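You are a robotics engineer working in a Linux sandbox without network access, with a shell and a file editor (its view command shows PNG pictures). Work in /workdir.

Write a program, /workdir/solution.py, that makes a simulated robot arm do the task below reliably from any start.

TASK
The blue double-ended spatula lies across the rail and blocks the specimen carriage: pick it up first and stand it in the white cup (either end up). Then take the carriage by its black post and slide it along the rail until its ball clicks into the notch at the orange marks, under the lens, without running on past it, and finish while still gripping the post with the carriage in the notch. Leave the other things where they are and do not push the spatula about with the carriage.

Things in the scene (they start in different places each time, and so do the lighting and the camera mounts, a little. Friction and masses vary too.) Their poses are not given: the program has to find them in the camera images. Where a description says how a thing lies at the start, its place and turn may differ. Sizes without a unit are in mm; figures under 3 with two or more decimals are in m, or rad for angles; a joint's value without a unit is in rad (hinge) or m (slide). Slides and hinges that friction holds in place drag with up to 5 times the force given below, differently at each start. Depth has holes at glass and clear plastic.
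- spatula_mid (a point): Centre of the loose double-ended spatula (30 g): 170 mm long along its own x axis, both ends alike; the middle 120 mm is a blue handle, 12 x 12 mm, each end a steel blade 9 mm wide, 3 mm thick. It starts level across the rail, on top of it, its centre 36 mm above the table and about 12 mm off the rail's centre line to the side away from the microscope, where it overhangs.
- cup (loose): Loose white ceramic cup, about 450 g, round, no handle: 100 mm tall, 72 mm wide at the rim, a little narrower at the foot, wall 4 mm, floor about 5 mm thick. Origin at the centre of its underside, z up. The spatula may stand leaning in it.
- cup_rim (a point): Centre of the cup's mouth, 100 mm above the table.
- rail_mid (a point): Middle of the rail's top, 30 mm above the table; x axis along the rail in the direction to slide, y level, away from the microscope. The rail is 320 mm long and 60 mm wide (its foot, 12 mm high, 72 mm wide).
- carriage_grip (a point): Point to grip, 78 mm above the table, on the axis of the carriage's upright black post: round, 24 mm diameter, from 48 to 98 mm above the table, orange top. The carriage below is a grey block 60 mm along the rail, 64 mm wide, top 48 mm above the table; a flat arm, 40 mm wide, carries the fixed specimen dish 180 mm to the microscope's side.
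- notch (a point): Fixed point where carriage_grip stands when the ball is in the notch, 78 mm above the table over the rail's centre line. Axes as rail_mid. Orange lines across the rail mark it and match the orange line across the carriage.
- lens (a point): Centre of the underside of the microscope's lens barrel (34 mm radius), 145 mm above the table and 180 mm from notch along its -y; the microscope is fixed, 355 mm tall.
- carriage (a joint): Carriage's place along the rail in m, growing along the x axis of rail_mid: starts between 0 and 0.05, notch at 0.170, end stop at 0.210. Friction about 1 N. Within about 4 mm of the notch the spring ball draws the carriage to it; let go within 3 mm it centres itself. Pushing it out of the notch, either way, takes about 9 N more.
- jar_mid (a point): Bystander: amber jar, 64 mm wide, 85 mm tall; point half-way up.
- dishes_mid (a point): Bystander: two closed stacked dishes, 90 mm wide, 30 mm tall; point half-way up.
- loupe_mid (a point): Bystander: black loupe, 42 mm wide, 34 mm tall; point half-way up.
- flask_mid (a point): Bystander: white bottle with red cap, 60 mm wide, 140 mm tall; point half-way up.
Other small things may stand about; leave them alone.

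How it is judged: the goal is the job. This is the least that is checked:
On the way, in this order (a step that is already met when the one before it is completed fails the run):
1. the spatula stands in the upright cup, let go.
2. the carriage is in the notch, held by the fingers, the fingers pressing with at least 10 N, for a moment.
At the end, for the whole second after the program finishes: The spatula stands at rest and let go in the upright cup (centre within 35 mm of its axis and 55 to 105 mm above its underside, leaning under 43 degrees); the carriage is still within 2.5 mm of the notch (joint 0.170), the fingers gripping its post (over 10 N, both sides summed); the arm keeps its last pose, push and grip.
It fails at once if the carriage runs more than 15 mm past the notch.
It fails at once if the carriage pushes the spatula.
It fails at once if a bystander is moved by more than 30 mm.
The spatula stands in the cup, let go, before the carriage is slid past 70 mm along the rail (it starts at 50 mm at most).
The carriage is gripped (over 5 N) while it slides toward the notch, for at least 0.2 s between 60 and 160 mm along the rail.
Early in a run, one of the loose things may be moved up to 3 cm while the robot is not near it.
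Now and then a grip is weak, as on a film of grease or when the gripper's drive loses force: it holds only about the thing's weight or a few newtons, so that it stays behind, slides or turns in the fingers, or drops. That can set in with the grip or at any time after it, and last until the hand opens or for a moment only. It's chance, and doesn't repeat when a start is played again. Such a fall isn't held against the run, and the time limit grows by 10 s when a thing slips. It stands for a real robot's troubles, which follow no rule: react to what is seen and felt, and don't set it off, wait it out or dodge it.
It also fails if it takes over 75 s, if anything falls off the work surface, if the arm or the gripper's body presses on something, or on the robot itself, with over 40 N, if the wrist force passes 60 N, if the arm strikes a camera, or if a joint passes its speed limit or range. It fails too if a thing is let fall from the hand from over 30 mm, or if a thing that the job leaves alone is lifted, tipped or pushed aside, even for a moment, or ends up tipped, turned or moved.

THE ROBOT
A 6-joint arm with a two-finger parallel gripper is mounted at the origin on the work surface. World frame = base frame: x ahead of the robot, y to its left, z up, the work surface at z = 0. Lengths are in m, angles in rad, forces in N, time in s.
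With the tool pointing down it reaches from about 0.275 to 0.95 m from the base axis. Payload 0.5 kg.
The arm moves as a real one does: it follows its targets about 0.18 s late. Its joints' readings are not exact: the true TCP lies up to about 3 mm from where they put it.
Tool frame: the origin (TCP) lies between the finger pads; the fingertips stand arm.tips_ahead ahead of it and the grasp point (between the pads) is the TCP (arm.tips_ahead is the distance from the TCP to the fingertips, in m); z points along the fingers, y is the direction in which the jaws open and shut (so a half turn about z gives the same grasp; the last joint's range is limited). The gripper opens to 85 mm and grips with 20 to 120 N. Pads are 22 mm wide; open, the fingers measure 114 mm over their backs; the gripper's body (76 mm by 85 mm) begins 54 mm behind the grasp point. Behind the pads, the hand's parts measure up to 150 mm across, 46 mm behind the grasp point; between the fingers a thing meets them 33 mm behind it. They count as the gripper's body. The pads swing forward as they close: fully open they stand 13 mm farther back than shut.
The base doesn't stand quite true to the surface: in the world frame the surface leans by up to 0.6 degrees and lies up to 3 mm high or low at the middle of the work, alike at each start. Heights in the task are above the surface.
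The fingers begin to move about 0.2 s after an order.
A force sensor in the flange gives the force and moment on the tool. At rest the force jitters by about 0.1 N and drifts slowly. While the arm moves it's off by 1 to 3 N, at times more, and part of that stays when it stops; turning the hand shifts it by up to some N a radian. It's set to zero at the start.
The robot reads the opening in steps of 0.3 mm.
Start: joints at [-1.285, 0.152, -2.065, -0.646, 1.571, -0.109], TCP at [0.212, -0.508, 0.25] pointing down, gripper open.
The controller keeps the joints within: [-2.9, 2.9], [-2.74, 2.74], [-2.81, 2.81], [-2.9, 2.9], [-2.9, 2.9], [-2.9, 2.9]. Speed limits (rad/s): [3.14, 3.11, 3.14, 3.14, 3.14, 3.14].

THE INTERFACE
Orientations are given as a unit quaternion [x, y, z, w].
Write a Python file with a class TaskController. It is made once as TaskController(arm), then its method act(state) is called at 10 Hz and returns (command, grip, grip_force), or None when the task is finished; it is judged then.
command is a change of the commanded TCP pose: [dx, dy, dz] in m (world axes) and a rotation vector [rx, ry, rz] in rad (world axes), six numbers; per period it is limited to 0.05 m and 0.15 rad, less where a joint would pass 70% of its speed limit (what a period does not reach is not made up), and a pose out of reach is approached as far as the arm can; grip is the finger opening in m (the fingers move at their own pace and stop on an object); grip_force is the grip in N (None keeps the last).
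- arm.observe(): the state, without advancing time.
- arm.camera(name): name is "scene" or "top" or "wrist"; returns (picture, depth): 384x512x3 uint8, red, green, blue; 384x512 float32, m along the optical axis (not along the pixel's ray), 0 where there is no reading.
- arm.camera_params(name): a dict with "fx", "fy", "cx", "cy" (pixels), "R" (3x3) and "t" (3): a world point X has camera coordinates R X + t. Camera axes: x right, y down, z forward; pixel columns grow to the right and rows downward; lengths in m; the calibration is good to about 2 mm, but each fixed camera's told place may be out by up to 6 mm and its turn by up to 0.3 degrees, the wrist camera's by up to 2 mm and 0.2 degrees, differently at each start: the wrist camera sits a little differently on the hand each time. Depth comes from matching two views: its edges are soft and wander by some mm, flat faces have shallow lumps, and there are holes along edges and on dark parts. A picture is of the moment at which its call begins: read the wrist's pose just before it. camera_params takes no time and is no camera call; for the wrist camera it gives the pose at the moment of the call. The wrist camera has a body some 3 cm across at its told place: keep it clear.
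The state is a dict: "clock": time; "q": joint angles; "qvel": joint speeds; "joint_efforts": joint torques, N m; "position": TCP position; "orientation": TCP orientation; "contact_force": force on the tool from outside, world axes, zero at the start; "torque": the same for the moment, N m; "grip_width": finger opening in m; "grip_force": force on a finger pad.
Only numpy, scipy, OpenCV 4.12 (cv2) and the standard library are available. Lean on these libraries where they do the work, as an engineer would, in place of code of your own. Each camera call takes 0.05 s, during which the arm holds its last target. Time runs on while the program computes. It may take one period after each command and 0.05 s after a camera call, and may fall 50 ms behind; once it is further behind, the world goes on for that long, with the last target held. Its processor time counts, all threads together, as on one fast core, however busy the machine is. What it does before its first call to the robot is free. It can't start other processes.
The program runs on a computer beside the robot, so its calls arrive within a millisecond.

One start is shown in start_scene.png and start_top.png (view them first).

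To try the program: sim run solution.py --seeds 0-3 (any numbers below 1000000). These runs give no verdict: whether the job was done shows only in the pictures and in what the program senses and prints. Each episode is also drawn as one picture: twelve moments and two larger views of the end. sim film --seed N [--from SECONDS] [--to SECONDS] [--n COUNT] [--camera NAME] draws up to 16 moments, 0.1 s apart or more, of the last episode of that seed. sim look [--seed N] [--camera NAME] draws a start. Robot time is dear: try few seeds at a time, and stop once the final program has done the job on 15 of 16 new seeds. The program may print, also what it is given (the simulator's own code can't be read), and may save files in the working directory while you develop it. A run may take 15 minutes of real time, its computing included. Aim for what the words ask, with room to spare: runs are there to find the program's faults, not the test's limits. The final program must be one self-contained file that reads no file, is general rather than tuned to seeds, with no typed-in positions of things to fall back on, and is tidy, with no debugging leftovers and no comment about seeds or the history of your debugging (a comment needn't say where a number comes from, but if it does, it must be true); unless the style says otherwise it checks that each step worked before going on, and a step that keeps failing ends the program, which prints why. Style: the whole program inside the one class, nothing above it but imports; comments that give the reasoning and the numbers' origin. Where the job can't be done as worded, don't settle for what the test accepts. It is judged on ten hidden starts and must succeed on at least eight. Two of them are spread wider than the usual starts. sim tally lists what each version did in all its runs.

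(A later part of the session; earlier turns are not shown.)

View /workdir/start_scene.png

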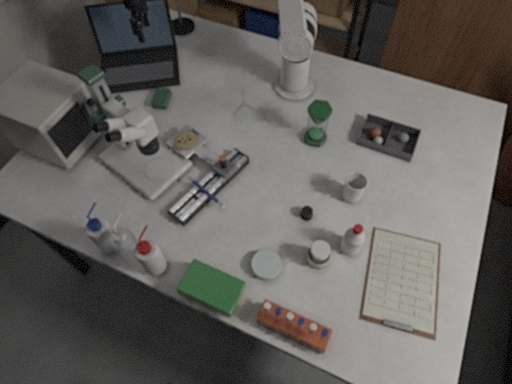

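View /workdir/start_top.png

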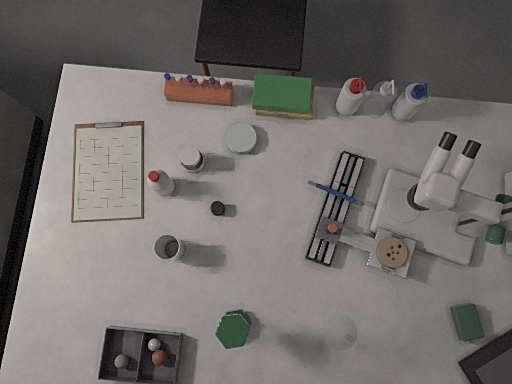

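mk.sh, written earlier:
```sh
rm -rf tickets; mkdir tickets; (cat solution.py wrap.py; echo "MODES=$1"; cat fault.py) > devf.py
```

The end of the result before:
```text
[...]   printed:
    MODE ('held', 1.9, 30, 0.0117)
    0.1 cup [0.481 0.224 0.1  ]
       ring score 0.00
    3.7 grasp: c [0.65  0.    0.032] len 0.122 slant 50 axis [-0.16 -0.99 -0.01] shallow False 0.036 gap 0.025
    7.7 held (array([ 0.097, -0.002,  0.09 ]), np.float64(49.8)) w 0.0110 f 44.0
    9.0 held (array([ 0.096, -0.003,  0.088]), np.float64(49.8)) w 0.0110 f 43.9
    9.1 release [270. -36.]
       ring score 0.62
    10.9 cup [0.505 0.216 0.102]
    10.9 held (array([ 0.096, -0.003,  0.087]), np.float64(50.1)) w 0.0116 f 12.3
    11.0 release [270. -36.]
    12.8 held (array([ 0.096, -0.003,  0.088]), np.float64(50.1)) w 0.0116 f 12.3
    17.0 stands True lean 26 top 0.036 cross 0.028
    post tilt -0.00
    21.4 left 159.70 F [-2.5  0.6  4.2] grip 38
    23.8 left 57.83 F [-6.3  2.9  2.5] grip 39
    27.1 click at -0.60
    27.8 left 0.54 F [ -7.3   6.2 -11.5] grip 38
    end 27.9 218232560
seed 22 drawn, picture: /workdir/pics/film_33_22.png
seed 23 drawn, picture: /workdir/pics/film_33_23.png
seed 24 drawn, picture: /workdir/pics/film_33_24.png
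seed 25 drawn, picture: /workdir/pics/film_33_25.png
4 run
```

```bash
cd /workdir; sh mk.sh "[('held',1.5,30,0.01196),('held',2.0,30,0.01199),('held',1.2,30,0.01192)]"; sim run devf.py --seeds 26-28
```

```bash
cd /workdir; cat solution.py; awk 'length>115' solution.py | wc -l
```

```text
seed 26: ran (25.68 s, 0.08 s of it while the program computed)
  peaks (forces smoothed over 0.04 s; joint_speed as a share of its limit): {'wrist_N': 16.04, 'joint_speed': 0.39}
  printed:
    MODE ('held', 2.0, 30, 0.01199)
    0.1 cup [0.549 0.189 0.1  ]
       ring score 0.00
    3.0 grasp: c [ 0.544 -0.101  0.033] len 0.120 slant 50 axis [ 0.1  -0.99 -0.02] shallow False 0.036 gap 0.015
    7.0 held (array([ 0.095, -0.002,  0.09 ]), np.float64(49.7)) w 0.0110 f 43.7
    8.4 held (array([ 0.094, -0.002,  0.089]), np.float64(49.8)) w 0.0110 f 43.6
    8.4 release [270. -36.]
       ring score 0.61
    9.8 cup [0.571 0.194 0.104]
    9.9 held (array([ 0.049, -0.002,  0.131]), np.float64(23.4)) w 0.0120 f 0.3
    9.8 s: the spatula has shifted in the fingers
    10.7 held (array([ 0.054, -0.002,  0.129]), np.float64(25.5)) w 0.0120 f 0.2
    15.0 stands True lean 34 top 0.038 cross 0.017
    post tilt 0.00
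    19.2 left 141.64 F [-0.6 -0.5  1.7] grip 39
    21.2 left 55.17 F [ -1.7  -5.1 -10.4] grip 38
    23.6 click at -0.62
    24.3 left 0.42 F [-10.4   4.3   8.7] grip 40
    end 24.4 218359899
seed 27: ran (28.37 s, 0.27 s of it while the program computed)
  peaks (forces smoothed over 0.04 s; joint_speed as a share of its limit): {'wrist_N': 20.08, 'joint_speed': 0.5}
  printed:
    MODE ('held', 1.2, 30, 0.01192)
    0.1 cup [0.551 0.31  0.1  ]
       ring score 0.00
    4.0 grasp: c [ 0.637 -0.055  0.031] len 0.122 slant 50 axis [-0.53 -0.85 -0.01] shallow False 0.036 gap 0.028
    7.9 held (array([0.097, 0.   , 0.09 ]), np.float64(49.6)) w 0.0110 f 44.0
    9.2 held (array([0.096, 0.   , 0.089]), np.float64(49.8)) w 0.0120 f 3.7
    9.2 release [270. -36.]
       ring score 0.73
    10.8 cup [0.56  0.281 0.102]
    10.9 held (array([ 0.096, -0.   ,  0.088]), np.float64(49.8)) w 0.0120 f 3.7
    11.0 release [270. -36.]
    12.4 held (array([0.096, 0.   , 0.088]), np.float64(49.8)) w 0.0120 f 3.7
    16.7 stands True lean 26 top 0.036 cross 0.027
    post tilt -0.00
    21.1 left 153.06 F [-3.2 -2.4  3.3] grip 39
    23.3 left 56.61 F [-5.3  2.6 -6.8] grip 38
    26.3 click at 0.07
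    27.0 left -0.08 F [ -9.6   1.2 -13.1] grip 37
    end 27.1 218359943
seed 28: ran (27.48 s, 0.18 s of it while the program computed)
  peaks (forces smoothed over 0.04 s; joint_speed as a share of its limit): {'wrist_N': 16.07, 'joint_speed': 0.38}
  printed:
    MODE ('held', 1.5, 30, 0.01196)
    0.1 cup [0.609 0.25  0.1  ]
       ring score 0.00
    3.4 grasp: c [ 0.613 -0.057  0.033] len 0.122 slant 50 axis [ 0.17 -0.99 -0.01] shallow False 0.036 gap 0.024
    7.3 held (array([ 0.095, -0.002,  0.089]), np.float64(49.3)) w 0.0110 f 43.6
    8.7 held (array([ 0.096, -0.002,  0.089]), np.float64(49.6)) w 0.0120 f 1.6
    8.8 release [292. -36.]
       ring score 0.70
    10.3 cup [0.596 0.258 0.102]
    10.3 held (array([ 0.095, -0.002,  0.088]), np.float64(49.6)) w 0.0120 f 1.7
    10.3 release [292. -36.]
    12.0 held (array([ 0.095, -0.002,  0.088]), np.float64(49.7)) w 0.0120 f 1.7
    16.3 stands True lean 27 top 0.034 cross 0.028
    post tilt -0.00
    20.6 left 141.18 F [-0.9 -0.3  3.2] grip 39
    22.6 left 57.41 F [-4.1 -1.5 -6.2] grip 39
    25.4 click at -0.06
    26.1 left 0.08 F [-9.1  3.2  2.4] grip 39
    end 26.2 218359893
seed 26 drawn, picture: /workdir/pics/film_36_26.png
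seed 27 drawn, picture: /workdir/pics/film_36_27.png
seed 28 drawn, picture: /workdir/pics/film_36_28.png
3 run
```

```text
from types import SimpleNamespace

import cv2
import numpy as np
from scipy.spatial.transform import Rotation


class TaskController:
    """Stand the spatula in the cup, then slide the carriage into its notch.

    The job is one generator, run(), which yields a command per period. The fixed cameras
    say roughly where things are; the wrist camera measures each one just before it is used.
    Units are m, rad, N and s.

    Hand orientations are written as yaw and tilt, with the jaw axis always level: yaw is the
    heading of the camera's side of the hand, and a positive tilt points the fingers that way.
    """

    class Retry(Exception):
        """A step did not work, but may on another try."""

    class Failure(Exception):
        """The job cannot be finished."""

    PERIOD = 0.1
    UP = np.array([0.0, 0.0, 1.0])

    # Sizes from the task description.
    HANDLE_HALF, SPATULA_HALF, HANDLE_RADIUS = 0.060, 0.085, 0.006
    CUP_HEIGHT, CUP_FLOOR, RIM_RADIUS = 0.100, 0.005, 0.034
    RAIL_TOP, BLOCK_TOP, POST_GRIP, POST_TOP, POST_WIDTH = 0.030, 0.048, 0.078, 0.098, 0.024
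    TALLEST = 0.355
    PAD_HALF, FULLY_OPEN = 0.011, 0.085
    EMPTY = 0.002       # an opening less than the blade's 3 mm: nothing is in the fingers
    JOINT_LIMITS = np.array([2.9, 2.74, 2.81, 2.9, 2.9, 2.9])

    # Link lengths, fitted to the joint angles and TCP poses that the arm reports.
    SHOULDER, SIDESTEP, UPPER_ARM, FOREARM, WRIST, HAND = 0.2596, 0.06, 0.4367, 0.4096, 0.1536, 0.1944

    # Colour is one number per pixel, warmth = (red - blue) / (the greater + 15), with the table
    # made grey. Measured: post's top 0.4, orange lines 0.25, bare metal 0 to -0.15, and the
    # handle -0.3 to -0.5, fading to -0.18 in glare; so blue is tried at two levels.
    ORANGE, BLUES = 0.14, (-0.22, -0.13)

    # A sound grip reads about what was ordered and a failing one a few newtons. The post must
    # be held with over 10 N, so 15 N divides the two with room to spare.
    SPATULA_SQUEEZE, POST_SQUEEZE, WEAK = 40.0, 35.0, 15.0

    def __init__(self, arm):
        self.arm = arm
        self.state = None
        self.position = self.rotation = None       # the commanded TCP pose
        self.opening, self.squeeze = self.FULLY_OPEN, self.SPATULA_SQUEEZE
        self.held = None                           # the spatula in the tool frame, while carried
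        self.table = np.zeros(3)                   # z = a x + b y + c, as last seen from the wrist
        self.obstacles = np.zeros((0, 3))
        self.not_spatula = {}                      # per fixed camera, the pixels of other blue things
        self.false_leads = []                      # places where a close look found no spatula
        self.cup = self.post = self.notch = None   # centres of the rim, the post's top, the marks
        self.along = None                          # the direction to slide
        self.camera_place = self.camera_axes = None
        self.script = self.run()

    def act(self, state):
        self.state = state
        try:
            command = next(self.script)
        except StopIteration:
            return None
        except self.Failure as why:
            self.report(f"giving up: {why}")
            return None
        return command, self.opening, self.squeeze

    def report(self, message):
        print(f"{self.state['clock']:.1f} s: {message}")

    def run(self):
        self.position, self.rotation = self.measured_pose()
        wrist = self.arm.camera_params("wrist")
        self.camera_place = (-wrist["R"].T @ wrist["t"] - self.position) @ self.rotation
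        self.camera_axes = wrist["R"] @ self.rotation
        spatula = yield from self.read_scene()
        # The hand starts among clutter that the top camera cannot see: leave it straight up.
        yield from self.move(np.r_[self.position[:2], self.TALLEST + 0.06], self.rotation)
        spatula = yield from self.clear_spatula(spatula)
        # Its top, handle and blade, now sticks out of the cup and is to be kept clear of.
        upward = spatula.axis * np.sign(spatula.axis[2])
        top = spatula.ends[spatula.ends[:, 2].argmax()]
        self.obstacles = np.r_[self.obstacles, top + np.outer(np.linspace(-0.04, 0.035, 12), upward)]
        yield from self.seat_carriage()

    # ------------------------------------------------------------------ geometry

    @staticmethod
    def unit(vector):
        return vector / np.linalg.norm(vector)

    @staticmethod
    def heading(vector):
        return np.arctan2(vector[1], vector[0])

    @staticmethod
    def hand(yaw, tilt):
        return Rotation.from_euler("ZYX", [yaw, -tilt, np.pi]).as_matrix()

    @staticmethod
    def thin_out(points, cell):
        """One point per cube of the given size."""
        index = np.floor(points / cell).astype(np.int64) @ np.array([1, 1 << 12, 1 << 24])
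        return points[np.unique(index, return_index=True)[1]]

    def table_z(self, point):
        return point[..., :2] @ self.table[:2] + self.table[2]

    def joints(self, position, rotation):
        """Inverse kinematics on the branch the arm starts in; None if out of reach or range."""
        wrist = position - self.HAND * rotation[:, 2]
        radius = np.hypot(wrist[0], wrist[1])
        if radius < 0.2:
            return None
        base = self.heading(wrist) - np.arcsin(self.SIDESTEP / radius)
        pitch, roll, spin = Rotation.from_matrix(
            self.hand(base, 0.0).T @ rotation).as_euler("YXZ") * [-1, 1, 1]
        out = np.sqrt(radius ** 2 - self.SIDESTEP ** 2) - self.WRIST * np.cos(pitch)
        up = wrist[2] - self.SHOULDER + self.WRIST * np.sin(pitch)
        cosine = ((out ** 2 + up ** 2 - self.UPPER_ARM ** 2 - self.FOREARM ** 2)
                  / (2 * self.UPPER_ARM * self.FOREARM))
        if abs(cosine) > 0.97:
            return None
        bend = np.arccos(cosine)
        lift = np.arctan2(out, up) - np.arctan2(self.FOREARM * np.sin(bend),
                                                self.UPPER_ARM + self.FOREARM * cosine)
        q = np.array([base, lift, -bend, pitch + np.pi / 2 - lift - bend, roll + np.pi / 2, spin])
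        # Joint 5 at 0 or pi is a singularity, where small tool motions need fast joints.
        if np.any(np.abs(q) > self.JOINT_LIMITS - 0.15) or abs(roll) > 1.15:
            return None
        return q

    def wrist_angles(self, position, rotation):
        """Euler angles like the wrist's own, so that blending them never winds joint 6 too far."""
        angles = Rotation.from_matrix(self.hand(0.0, 0.0).T @ rotation).as_euler("YXZ")
        q = self.joints(position, rotation)
        if q is not None:
            angles[2] += 2 * np.pi * np.round((q[5] - q[0] - angles[2]) / (2 * np.pi))
        return angles

    def blend(self, start, goal, shares):
        """Poses at the given shares of the straight way between two poses."""
        first, last = self.wrist_angles(*start), self.wrist_angles(*goal)
        turns = Rotation.from_euler("YXZ", first + np.outer(shares, last - first)).as_matrix()
        return [(start[0] + share * (goal[0] - start[0]), self.hand(0.0, 0.0) @ turn)
                for share, turn in zip(shares, turns)]

    def box_gap(self, points, position, rotation, boxes):
        """Least distance from boxes, given as (centre, half size) in a frame, to points or table."""
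        boxes = np.array(boxes)
        centres, halves = boxes[:, 0], boxes[:, 1]
        placed = position + centres @ rotation.T
        gap = np.min(placed[:, 2] - halves @ np.abs(rotation[2]) - self.table_z(placed))
        local = (points - position) @ rotation
        for centre, half in zip(centres, halves):
            outside = np.maximum(np.abs(local - centre) - half, 0.0)
            gap = min(gap, np.sqrt(np.einsum("ij,ij->i", outside, outside).min(initial=1.0)))
        return gap

    def finger_boxes(self, opening):
        """Each finger is 14.5 mm thick (114 mm over the backs at 85 mm open)."""
        half = (self.PAD_HALF, 0.00725, self.arm.tips_ahead)
        return [((0.0, side * (opening / 2 + half[1]), 0.0), half) for side in (-1, 1)]

    def body_gap(self, position, rotation, opening, points):
        """Room around the hand behind its fingers, the camera and the wrist; -1 if out of reach."""
        q = self.joints(position, rotation)
        if q is None:
            return -1.0
        boxes = [((0, 0, -0.0325), (0.020, opening / 2 + 0.030, 0.0135)),    # finger links
                 ((0, 0, -0.073), (0.020, 0.062 + 0.15 * opening, 0.027)),   # knuckles, 150 mm open
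                 ((0, 0, -0.142), (0.038, 0.043, 0.088)),                    # body and last joint
                 (self.camera_place, (0.020, 0.020, 0.020))]
        # The link behind the hand, and joint 4's motor, which sticks out to its right.
        # Their sizes are from the fixed cameras' depth pictures, plus about 5 mm.
        link = Rotation.from_euler("ZY", [q[0], q[1] - q[2] + q[3] - np.pi / 2]).as_matrix()
        links = [((-0.06, 0, 0), (0.09, 0.03, 0.03)), ((-self.WRIST, -0.043, 0), (0.036, 0.063, 0.036))]
        return min(self.box_gap(points, position, rotation, boxes),
                   self.box_gap(points, position - self.HAND * rotation[:, 2], link, links))

    def free_gap(self, position, rotation):
        """Room around everything that moves, a carried spatula included."""
        points = self.near(position, 0.4, position[2] - 0.22)
        gap = min(self.body_gap(position, rotation, self.opening, points),
                  self.box_gap(points, position, rotation, self.finger_boxes(self.opening)))
        if self.held is not None:
            beads = [(self.held.tip - s * self.held.axis, (0.007,) * 3) for s in (0, 0.03, 0.06, 0.09)]
            gap = min(gap, self.box_gap(points, position, rotation, beads))
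        return gap

    def near(self, place, radius, above=-1.0):
        offsets = self.obstacles[:, :2] - place[:2]
        return self.obstacles[(np.einsum("ij,ij->i", offsets, offsets) < radius ** 2)
                              & (self.obstacles[:, 2] > above)]

    # ------------------------------------------------------------------ motion

    def measured_pose(self):
        state = self.arm.observe()
        return np.array(state["position"]), Rotation.from_quat(state["orientation"]).as_matrix()

    def step(self, position, rotation):
        """One period towards a pose, watching that a carried spatula is still in the fingers."""
        command = np.r_[position - self.position,
                        Rotation.from_matrix(rotation @ self.rotation.T).as_rotvec()]
        self.position, self.rotation = position, rotation
        yield command
        if self.held is not None and self.state["grip_width"] < self.EMPTY:
            self.held = None
            raise self.Retry("the spatula slipped out of the fingers")

    def wait(self, seconds):
        for _ in range(round(seconds / self.PERIOD)):
            yield from self.step(self.position, self.rotation)

    def settle(self):
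        """Let the arm, which runs 0.18 s late, come to rest."""
        yield from self.wait(0.3)
        for _ in range(6):
            if np.abs(self.state["qvel"]).max() < 0.015:
                break
            yield from self.wait(self.PERIOD)
        # A command the controller cut short is not made up, so the books may need correcting.
        position, rotation = self.measured_pose()
        if (np.linalg.norm(position - self.position) > 0.006
                or Rotation.from_matrix(rotation @ self.rotation.T).magnitude() > 0.02):
            self.position, self.rotation = position, rotation

    def move(self, position, rotation, speed=0.33, guard=None):
        """Straight move with a smooth start and stop. Returns False if it ended on a touch.

        Peak rates are 1.5 times the mean: 0.5 m/s and 1.35 rad/s for the tool and 1.65 rad/s
        for a joint, all within what the controller passes on uncut.
        guard is the change of force that counts as a touch; use it only without turning,
        because turning shifts the sensor's zero.
        """
        start, goal = (self.position, self.rotation), (position, rotation)
        turn = np.linalg.norm(self.wrist_angles(*goal) - self.wrist_angles(*start))
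        distance = np.linalg.norm(position - self.position)
        seconds = max(distance / speed, turn / 0.9, 1.6 * np.sqrt(distance), 0.2)
        q = self.joints(*goal)
        if q is not None:
            seconds = max(seconds, np.abs(q - self.state["q"]).max() / 1.1)
        t = np.linspace(0, 1, int(np.ceil(seconds / self.PERIOD)) + 1)[1:]
        rest = np.array(self.state["contact_force"])
        for pose in self.blend(start, goal, t * t * (3 - 2 * t)):
            yield from self.step(*pose)
            if guard and np.linalg.norm(self.state["contact_force"] - rest) > guard:
                # The joints' friction keeps up the push until the command is some 3 mm back.
                back = self.measured_pose()[0] - 0.003 * self.unit(position - start[0])
                yield from self.step(back, self.rotation)
                return False
        return True

    def leg_is_clear(self, leg, needed):
        """Whether a straight move keeps needed(position) of room, tried about every 30 mm."""
        (start, first), (goal, last) = leg
        sweep = np.linalg.norm(goal - start) + 0.15 * Rotation.from_matrix(last @ first.T).magnitude()
        shares = np.linspace(0, 1, int(sweep / 0.03) + 3)[1:]
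        return all(self.free_gap(*pose) >= needed(pose[0]) for pose in self.blend(*leg, shares))

    def travel(self, position, rotation):
        """Go to a pose by the lowest way (up, across, down) that is clear, then come to rest."""
        if self.joints(position, rotation) is None:
            raise self.Retry("a pose is out of the arm's reach")
        ends = (self.position, self.rotation), (position, rotation)
        slack = [self.free_gap(*end) - 0.004 for end in ends]

        def needed(place):
            """25 mm, easing off towards an end that itself has less."""
            return min(0.025, *(gap + 0.15 * np.linalg.norm(place - end[0]) for gap, end in zip(slack, ends)))

        lowest = min(self.position[2], position[2])
        for level in lowest + np.array([0.0, 0.04, 0.08, 0.12, 0.17, 0.23, 0.3, 0.38]):
            overs = [(np.r_[p[:2], max(level, p[2])], r) for p, r in ends]
            if self.leg_is_clear(overs, needed) and all(
                    self.leg_is_clear((end, over), lambda _: min(0.008, gap))
                    for end, over, gap in zip(ends, overs, slack)):
                break
        else:
            raise self.Retry("there is no clear way for the arm")
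        for pose in (*overs, ends[1]):
            if not (np.allclose(pose[0], self.position) and np.allclose(pose[1], self.rotation)):
                yield from self.move(*pose)
        yield from self.settle()

    def set_fingers(self, opening):
        """Order an opening and wait until the fingers, which start 0.2 s late, have stopped."""
< truncated lines 296-711 >
...Y:
                self.held = None
                raise self.Retry("the spatula slipped out of the fingers")
            return False
        slipped = np.linalg.norm(held.tip - self.held.tip) > 0.012
        if slipped:
            self.report("the spatula has shifted in the fingers")
        self.held = held
        return slipped

    def raise_end(self):
        """Bring the hand upright while the far tip stays low.

        Should the grip weaken now, the tip only sinks to the surface, and from here on the
        spatula cannot swing round to where the wrist camera would see it end-on.
        """
        if self.rotation[2, 0] > 0.2:
            rotation = self.hand(self.heading(self.rotation[:, 0]), 0.0)
            rise = ((self.rotation - rotation) @ self.held.tip)[2] + 0.012
            if self.free_gap(self.position + rise * self.UP, rotation) > 0.012:
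                yield from self.travel(self.position + rise * self.UP, rotation)

    def standing_position(self, rotation):
        """TCP position with the tip 5 mm over the cup's floor, and tip and rim crossing centred."""
        axis = rotation @ self.held.axis
        depth = self.CUP_HEIGHT - self.CUP_FLOOR - 0.005
        tip = self.cup + np.r_[axis[:2] / -axis[2] * depth / 2, -depth]
        return tip - rotation @ self.held.tip

    def backed_off(self, position, rotation):
        """Where the hand goes after letting go: back along its fingers, off the spatula's top."""
        return position - 0.075 * rotation[:, 2] + 0.01 * self.UP

    def plan_release(self, leans):
        """Yaw and tilt of the hand that stand the spatula in the cup with the most room."""
        slant = np.arctan2(self.held.axis[0], self.held.axis[2])
        points = self.near(self.cup, 0.45, 0.03)
        others = points[np.linalg.norm(points[:, :2] - self.cup[:2], axis=1) > 0.04]
        best, best_score = None, -np.inf
        for lean in leans:
            tilt = np.sign(slant) * lean - slant
            for yaw in np.arange(0, 2 * np.pi, np.pi / 8):
                rotation = self.hand(yaw, tilt)
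                position = self.standing_position(rotation)
                gap = self.body_gap(position, rotation, 0.04, points)
                high = self.joints(position + 0.15 * self.UP, rotation)
                room = min(self.body_gap(place, rotation, self.FULLY_OPEN, others)
                           for place in (position, self.backed_off(position, rotation)))
                if min(gap, room) > 0.004 and high is not None:
                    score = (min(gap, 0.015) + 0.5 * min(room, 0.05) + 0.02 * lean
                             - 0.003 * np.abs(high - self.state["q"])[3:].sum())
                    if score > best_score:
                        best, best_score = (yaw, tilt), score
        if best is None:
            raise self.Retry("there is no room for the hand over the cup")
        return best

    def measure_cup(self, yaw, tilt):
        """With the spatula in hand, stop short of the cup, where its rim shows beside the spatula."""
        rotation = self.hand(yaw, max(tilt, -0.65))
        sight = rotation @ self.camera_axes.T @ self.unit(np.array([0.2, -0.15, 1.0]))
        for _ in range(3):
            for distance in np.arange(0.24, 0.5, 0.02):
                position = self.cup - distance * sight - rotation @ self.camera_place
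                if self.free_gap(position, rotation) > 0.03:
                    break
            yield from self.travel(position, rotation)
            cup = self.find_cup([self.look("wrist")], self.cup)
            if cup is not None:
                self.place_cup(cup)
                return
            cup = self.find_cup([self.look("top"), self.look("scene")])
            if cup is not None:
                self.place_cup(cup)
        raise self.Retry("the cup cannot be found")

    def lower_into_cup(self):
        # Leaning 14 degrees away from the hand, it keeps 14 mm from the wall, and when let go
        # it tips onto the rim rather than into the fingers. Once it has slipped it may be
        # hanging freely: it is then put in upright, and the hand turns only if it must.
        slipped, cup_known = self.check_held(), False
        for _ in range(6):
            leans = [0.0] if slipped else np.radians([14, 0])
            if not cup_known:
                yield from self.measure_cup(*self.plan_release(leans))
                cup_known = True
                if self.check_held():
                    slipped = True
                    continue
            rotation = self.rotation
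            if not (slipped and -(rotation @ self.held.axis)[2] > np.cos(np.radians(15))
                    and self.body_gap(self.standing_position(rotation), rotation, 0.04, self.obstacles) > 0.008):
                rotation = self.hand(*self.plan_release(leans))
            # From here the tip is 25 mm over the rim.
            over = self.standing_position(rotation) + 0.115 * self.UP
            yield from self.travel(over, rotation)
            if self.check_held():
                slipped = True
                continue
            down = self.standing_position(rotation)
            if (yield from self.move(down + 0.03 * self.UP, rotation, 0.09, guard=7.0)):
                yield from self.wait(0.2)
                yield from self.move(down, rotation, 0.03, guard=4.5)
            yield from self.settle()
            if self.position[2] - down[2] < 0.014:
                return
            # Stopped too high to let go: the tip has met the rim, or has slid down in the fingers.
            self.report("the spatula met something on its way into the cup")
            yield from self.move(over + 0.02 * self.UP, rotation, 0.1)
            yield from self.settle()
            slipped |= self.check_held()
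            cup_known = False
        raise self.Retry("the spatula will not go into the cup")

    def let_go(self):
        self.held = None
        yield from self.set_fingers(0.04)
        yield from self.move(self.backed_off(self.position, self.rotation), self.rotation, 0.12)
        self.opening = self.FULLY_OPEN
        yield from self.settle()
        _, spatula = self.handle_near(self.cup)
        if not self.stands_in_cup(spatula):
            raise self.Retry("the spatula is not seen standing in the cup")
        return spatula

    # ------------------------------------------------------------------ the carriage

    def find_marks(self, view):
        """The point on the rail's top midway between the two orange marks, or None."""
        mask = view.valid & (view.warmth > self.ORANGE) & (np.abs(view.height - self.RAIL_TOP) < 0.008)
        spots = self.on_level(view, mask, self.table_z(self.post) + self.RAIL_TOP)
        across = np.cross(self.UP, self.along)
        ahead, aside = (spots - self.post) @ self.along, (spots - self.post) @ across
        keep = (ahead > 0.04) & (ahead < 0.2) & (np.abs(aside) < 0.07)
        if keep.sum() < 20:
            return None
        keep &= np.abs(ahead - np.median(ahead[keep])) < 0.012
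        spots, aside = spots[keep], aside[keep]
        low, high = np.percentile(aside, [1, 99])
        if not 0.05 < high - low < 0.072:
            return None
        left = aside > (low + high) / 2
        middle = (spots[left].mean(axis=0) + spots[~left].mean(axis=0)) / 2
        return middle + ((low + high) / 2 - (middle - self.post) @ across) * across

    def see_carriage(self):
        """With the post in hand: how far the notch still is, going by the carriage's orange line.

        The marks are measured again while they show. Line and marks are then seen through the
        same camera from the same height, so its errors cancel.
        """
        view = self.look("wrist")
        tcp = view.pose[0]
        mask = view.valid & (view.warmth > self.ORANGE) & (np.abs(view.height - self.BLOCK_TOP) < 0.005)
        spots = self.on_level(view, mask, self.table_z(tcp) + self.BLOCK_TOP)
        line = spots[(np.abs((spots - tcp) @ self.along) < 0.015)
                     & (np.linalg.norm((spots - tcp)[:, :2], axis=1) < 0.04)]
        if len(line) < 40:
            raise self.Retry("the carriage's line is not seen under the fingers")
        marks = self.find_marks(view)
        if marks is not None:
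            self.notch = marks
        return self.notch @ self.along - np.median(line @ self.along)

    def measure_rail(self):
        """Find the post and the notch's marks; the rail runs from one to the other."""
        for height in (0.36, 0.40, 0.33):
            yield from self.hover_over(self.post + 0.06 * self.along, self.heading(self.along) - np.pi / 2, height)
            view = self.look("wrist")
            tops = [top for top in self.post_tops(view, 150) if np.linalg.norm(top - self.post) < 0.07]
            if tops:
                self.post = tops[0]
                self.notch = self.find_marks(view)
                if self.notch is not None:
                    self.along = self.unit((self.notch - self.post) * [1, 1, 0])
                    return
        raise self.Retry("the post and the orange marks are not both seen")

    def reach_post(self):
        """Straddle the post with the jaws along the rail: a pad then pushes it, friction or none."""
        yield from self.measure_rail()
        # 1 mm on, so that closing does not press the carriage against the rail's near end.
        grip = self.post + (self.POST_GRIP - self.POST_TOP) * self.UP + 0.001 * self.along
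        end = np.r_[self.notch[:2], grip[2]]
        self.opening, self.squeeze = 0.05, self.POST_SQUEEZE
        points = self.near(end, 0.45, self.POST_TOP + 0.012)

        def room(rotation):
            return min(self.body_gap(place, rotation, 0.05, points) for place in (grip, (grip + end) / 2, end))

        # On a much-turned rail the wrist comes near the microscope's head, and must lean away.
        choices = [self.hand(self.heading(self.along) - np.pi / 2, tilt) for tilt in (0.0, 0.2, 0.4)]
        rotation = max(choices, key=lambda choice: min(room(choice), 0.025))
        if room(rotation) < 0.003:
            raise self.Retry("there is no room for the hand over the rail")
        yield from self.travel(grip + 0.055 * self.UP, rotation)
        if not (yield from self.move(grip, rotation, 0.07, guard=8.0)):
            yield from self.move(grip + 0.055 * self.UP, rotation)
            raise self.Retry("the fingers struck something beside the post")
        yield from self.settle()

    def check_post_grip(self):
        if self.state["grip_force"] < self.WEAK or abs(self.state["grip_width"] - self.POST_WIDTH) > 0.004:
            raise self.Retry("the grip on the post is weak")

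    def progress(self):
        return self.state["position"] @ self.along

    def slide(self, goal, rest):
        """Push the carriage until the command stands at `goal` along the rail.

        The rail and the stiff arm disagree by a millimetre or two, at about 10 N each, so the
        hand gives way to forces across the rail: 0.025 mm per N and period, slow enough for the lag.
        """
        start, distance = self.position, goal - self.position @ self.along
        count = int(max(abs(distance) / 0.06, 0.5) / self.PERIOD)
        t = np.linspace(0, 1, count + 1)[1:]
        give = np.zeros(3)
        for share in np.r_[t * t * (3 - 2 * t), 1, 1, 1]:
            force = self.state["contact_force"] - rest
            drag = force @ self.along
            # Friction is 5 N at most and the notch adds 9 N.
            if abs(drag) > 28:
                raise self.Retry("the carriage is jammed")
            give = np.clip(give + 2.5e-5 * (force - drag * self.along), -0.004, 0.004)
            yield from self.step(start + share * distance * self.along + give, self.rotation)
            self.check_post_grip()

    def creep_into_notch(self, expected):
        """Advance at 4 mm/s until the click is felt near the place where it is expected.

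        The ball first pulls the carriage on, then, within a millimetre at the notch's bottom,
        it holds it back: the force swings by up to twice 9 N, and the first 5 N are the signal.
        """
        peak = -np.inf
        while self.progress() < expected + 0.003:
            if self.position @ self.along > expected + 0.011:
                raise self.Retry("the carriage is jammed")
            yield from self.step(self.position + 0.0004 * self.along, self.rotation)
            self.check_post_grip()
            force = self.state["contact_force"] @ self.along
            if self.progress() > expected - 0.004:
                peak = max(peak, force)
                if force < peak - 5.0 and self.progress() > expected - 0.002:
                    # The command is some mm ahead; take that back before it forces the ball out.
                    lead = self.position @ self.along - self.progress()
                    yield from self.step(self.position - (lead - 0.0005) * self.along, self.rotation)
                    return
        raise self.Retry("no click was felt at the marks")

    def seat_carriage(self):
        at_post = clicked = False
        for _ in range(6):
            try:
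                if not at_post:
                    yield from self.reach_post()
                    at_post = True
                rest = np.array(self.state["contact_force"])
                yield from self.set_fingers(0.0)
                self.check_post_grip()
                left = self.see_carriage()
                if left > 0.065:
                    # The marks are best seen 55 mm short, just before the carriage covers them.
                    yield from self.slide(self.progress() + left - 0.055, rest)
                    yield from self.settle()
                    left = self.see_carriage()
                if not (clicked and abs(left) < 0.0015):
                    expected = self.progress() + left
                    # Back well off if too close: the arm turns round some 5 mm after its command.
                    yield from self.slide(expected - (0.006 if left > 0.007 else 0.014), rest)
                    yield from self.creep_into_notch(expected)
                    clicked = True
                yield from self.wait(0.6)
                if abs(self.see_carriage()) > 0.002:
                    clicked = False
                    raise self.Retry("the carriage has not stayed at the marks")
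                yield from self.wait(self.PERIOD)
                self.check_post_grip()
                return
            except self.Retry as why:
                self.report(why)
                if at_post:
                    # Stop pushing and open, to take a fresh grip where the carriage now stands.
                    yield from self.step(self.measured_pose()[0], self.rotation)
                    yield from self.set_fingers(0.04)
        raise self.Failure("could not seat the carriage in the notch")
0
```

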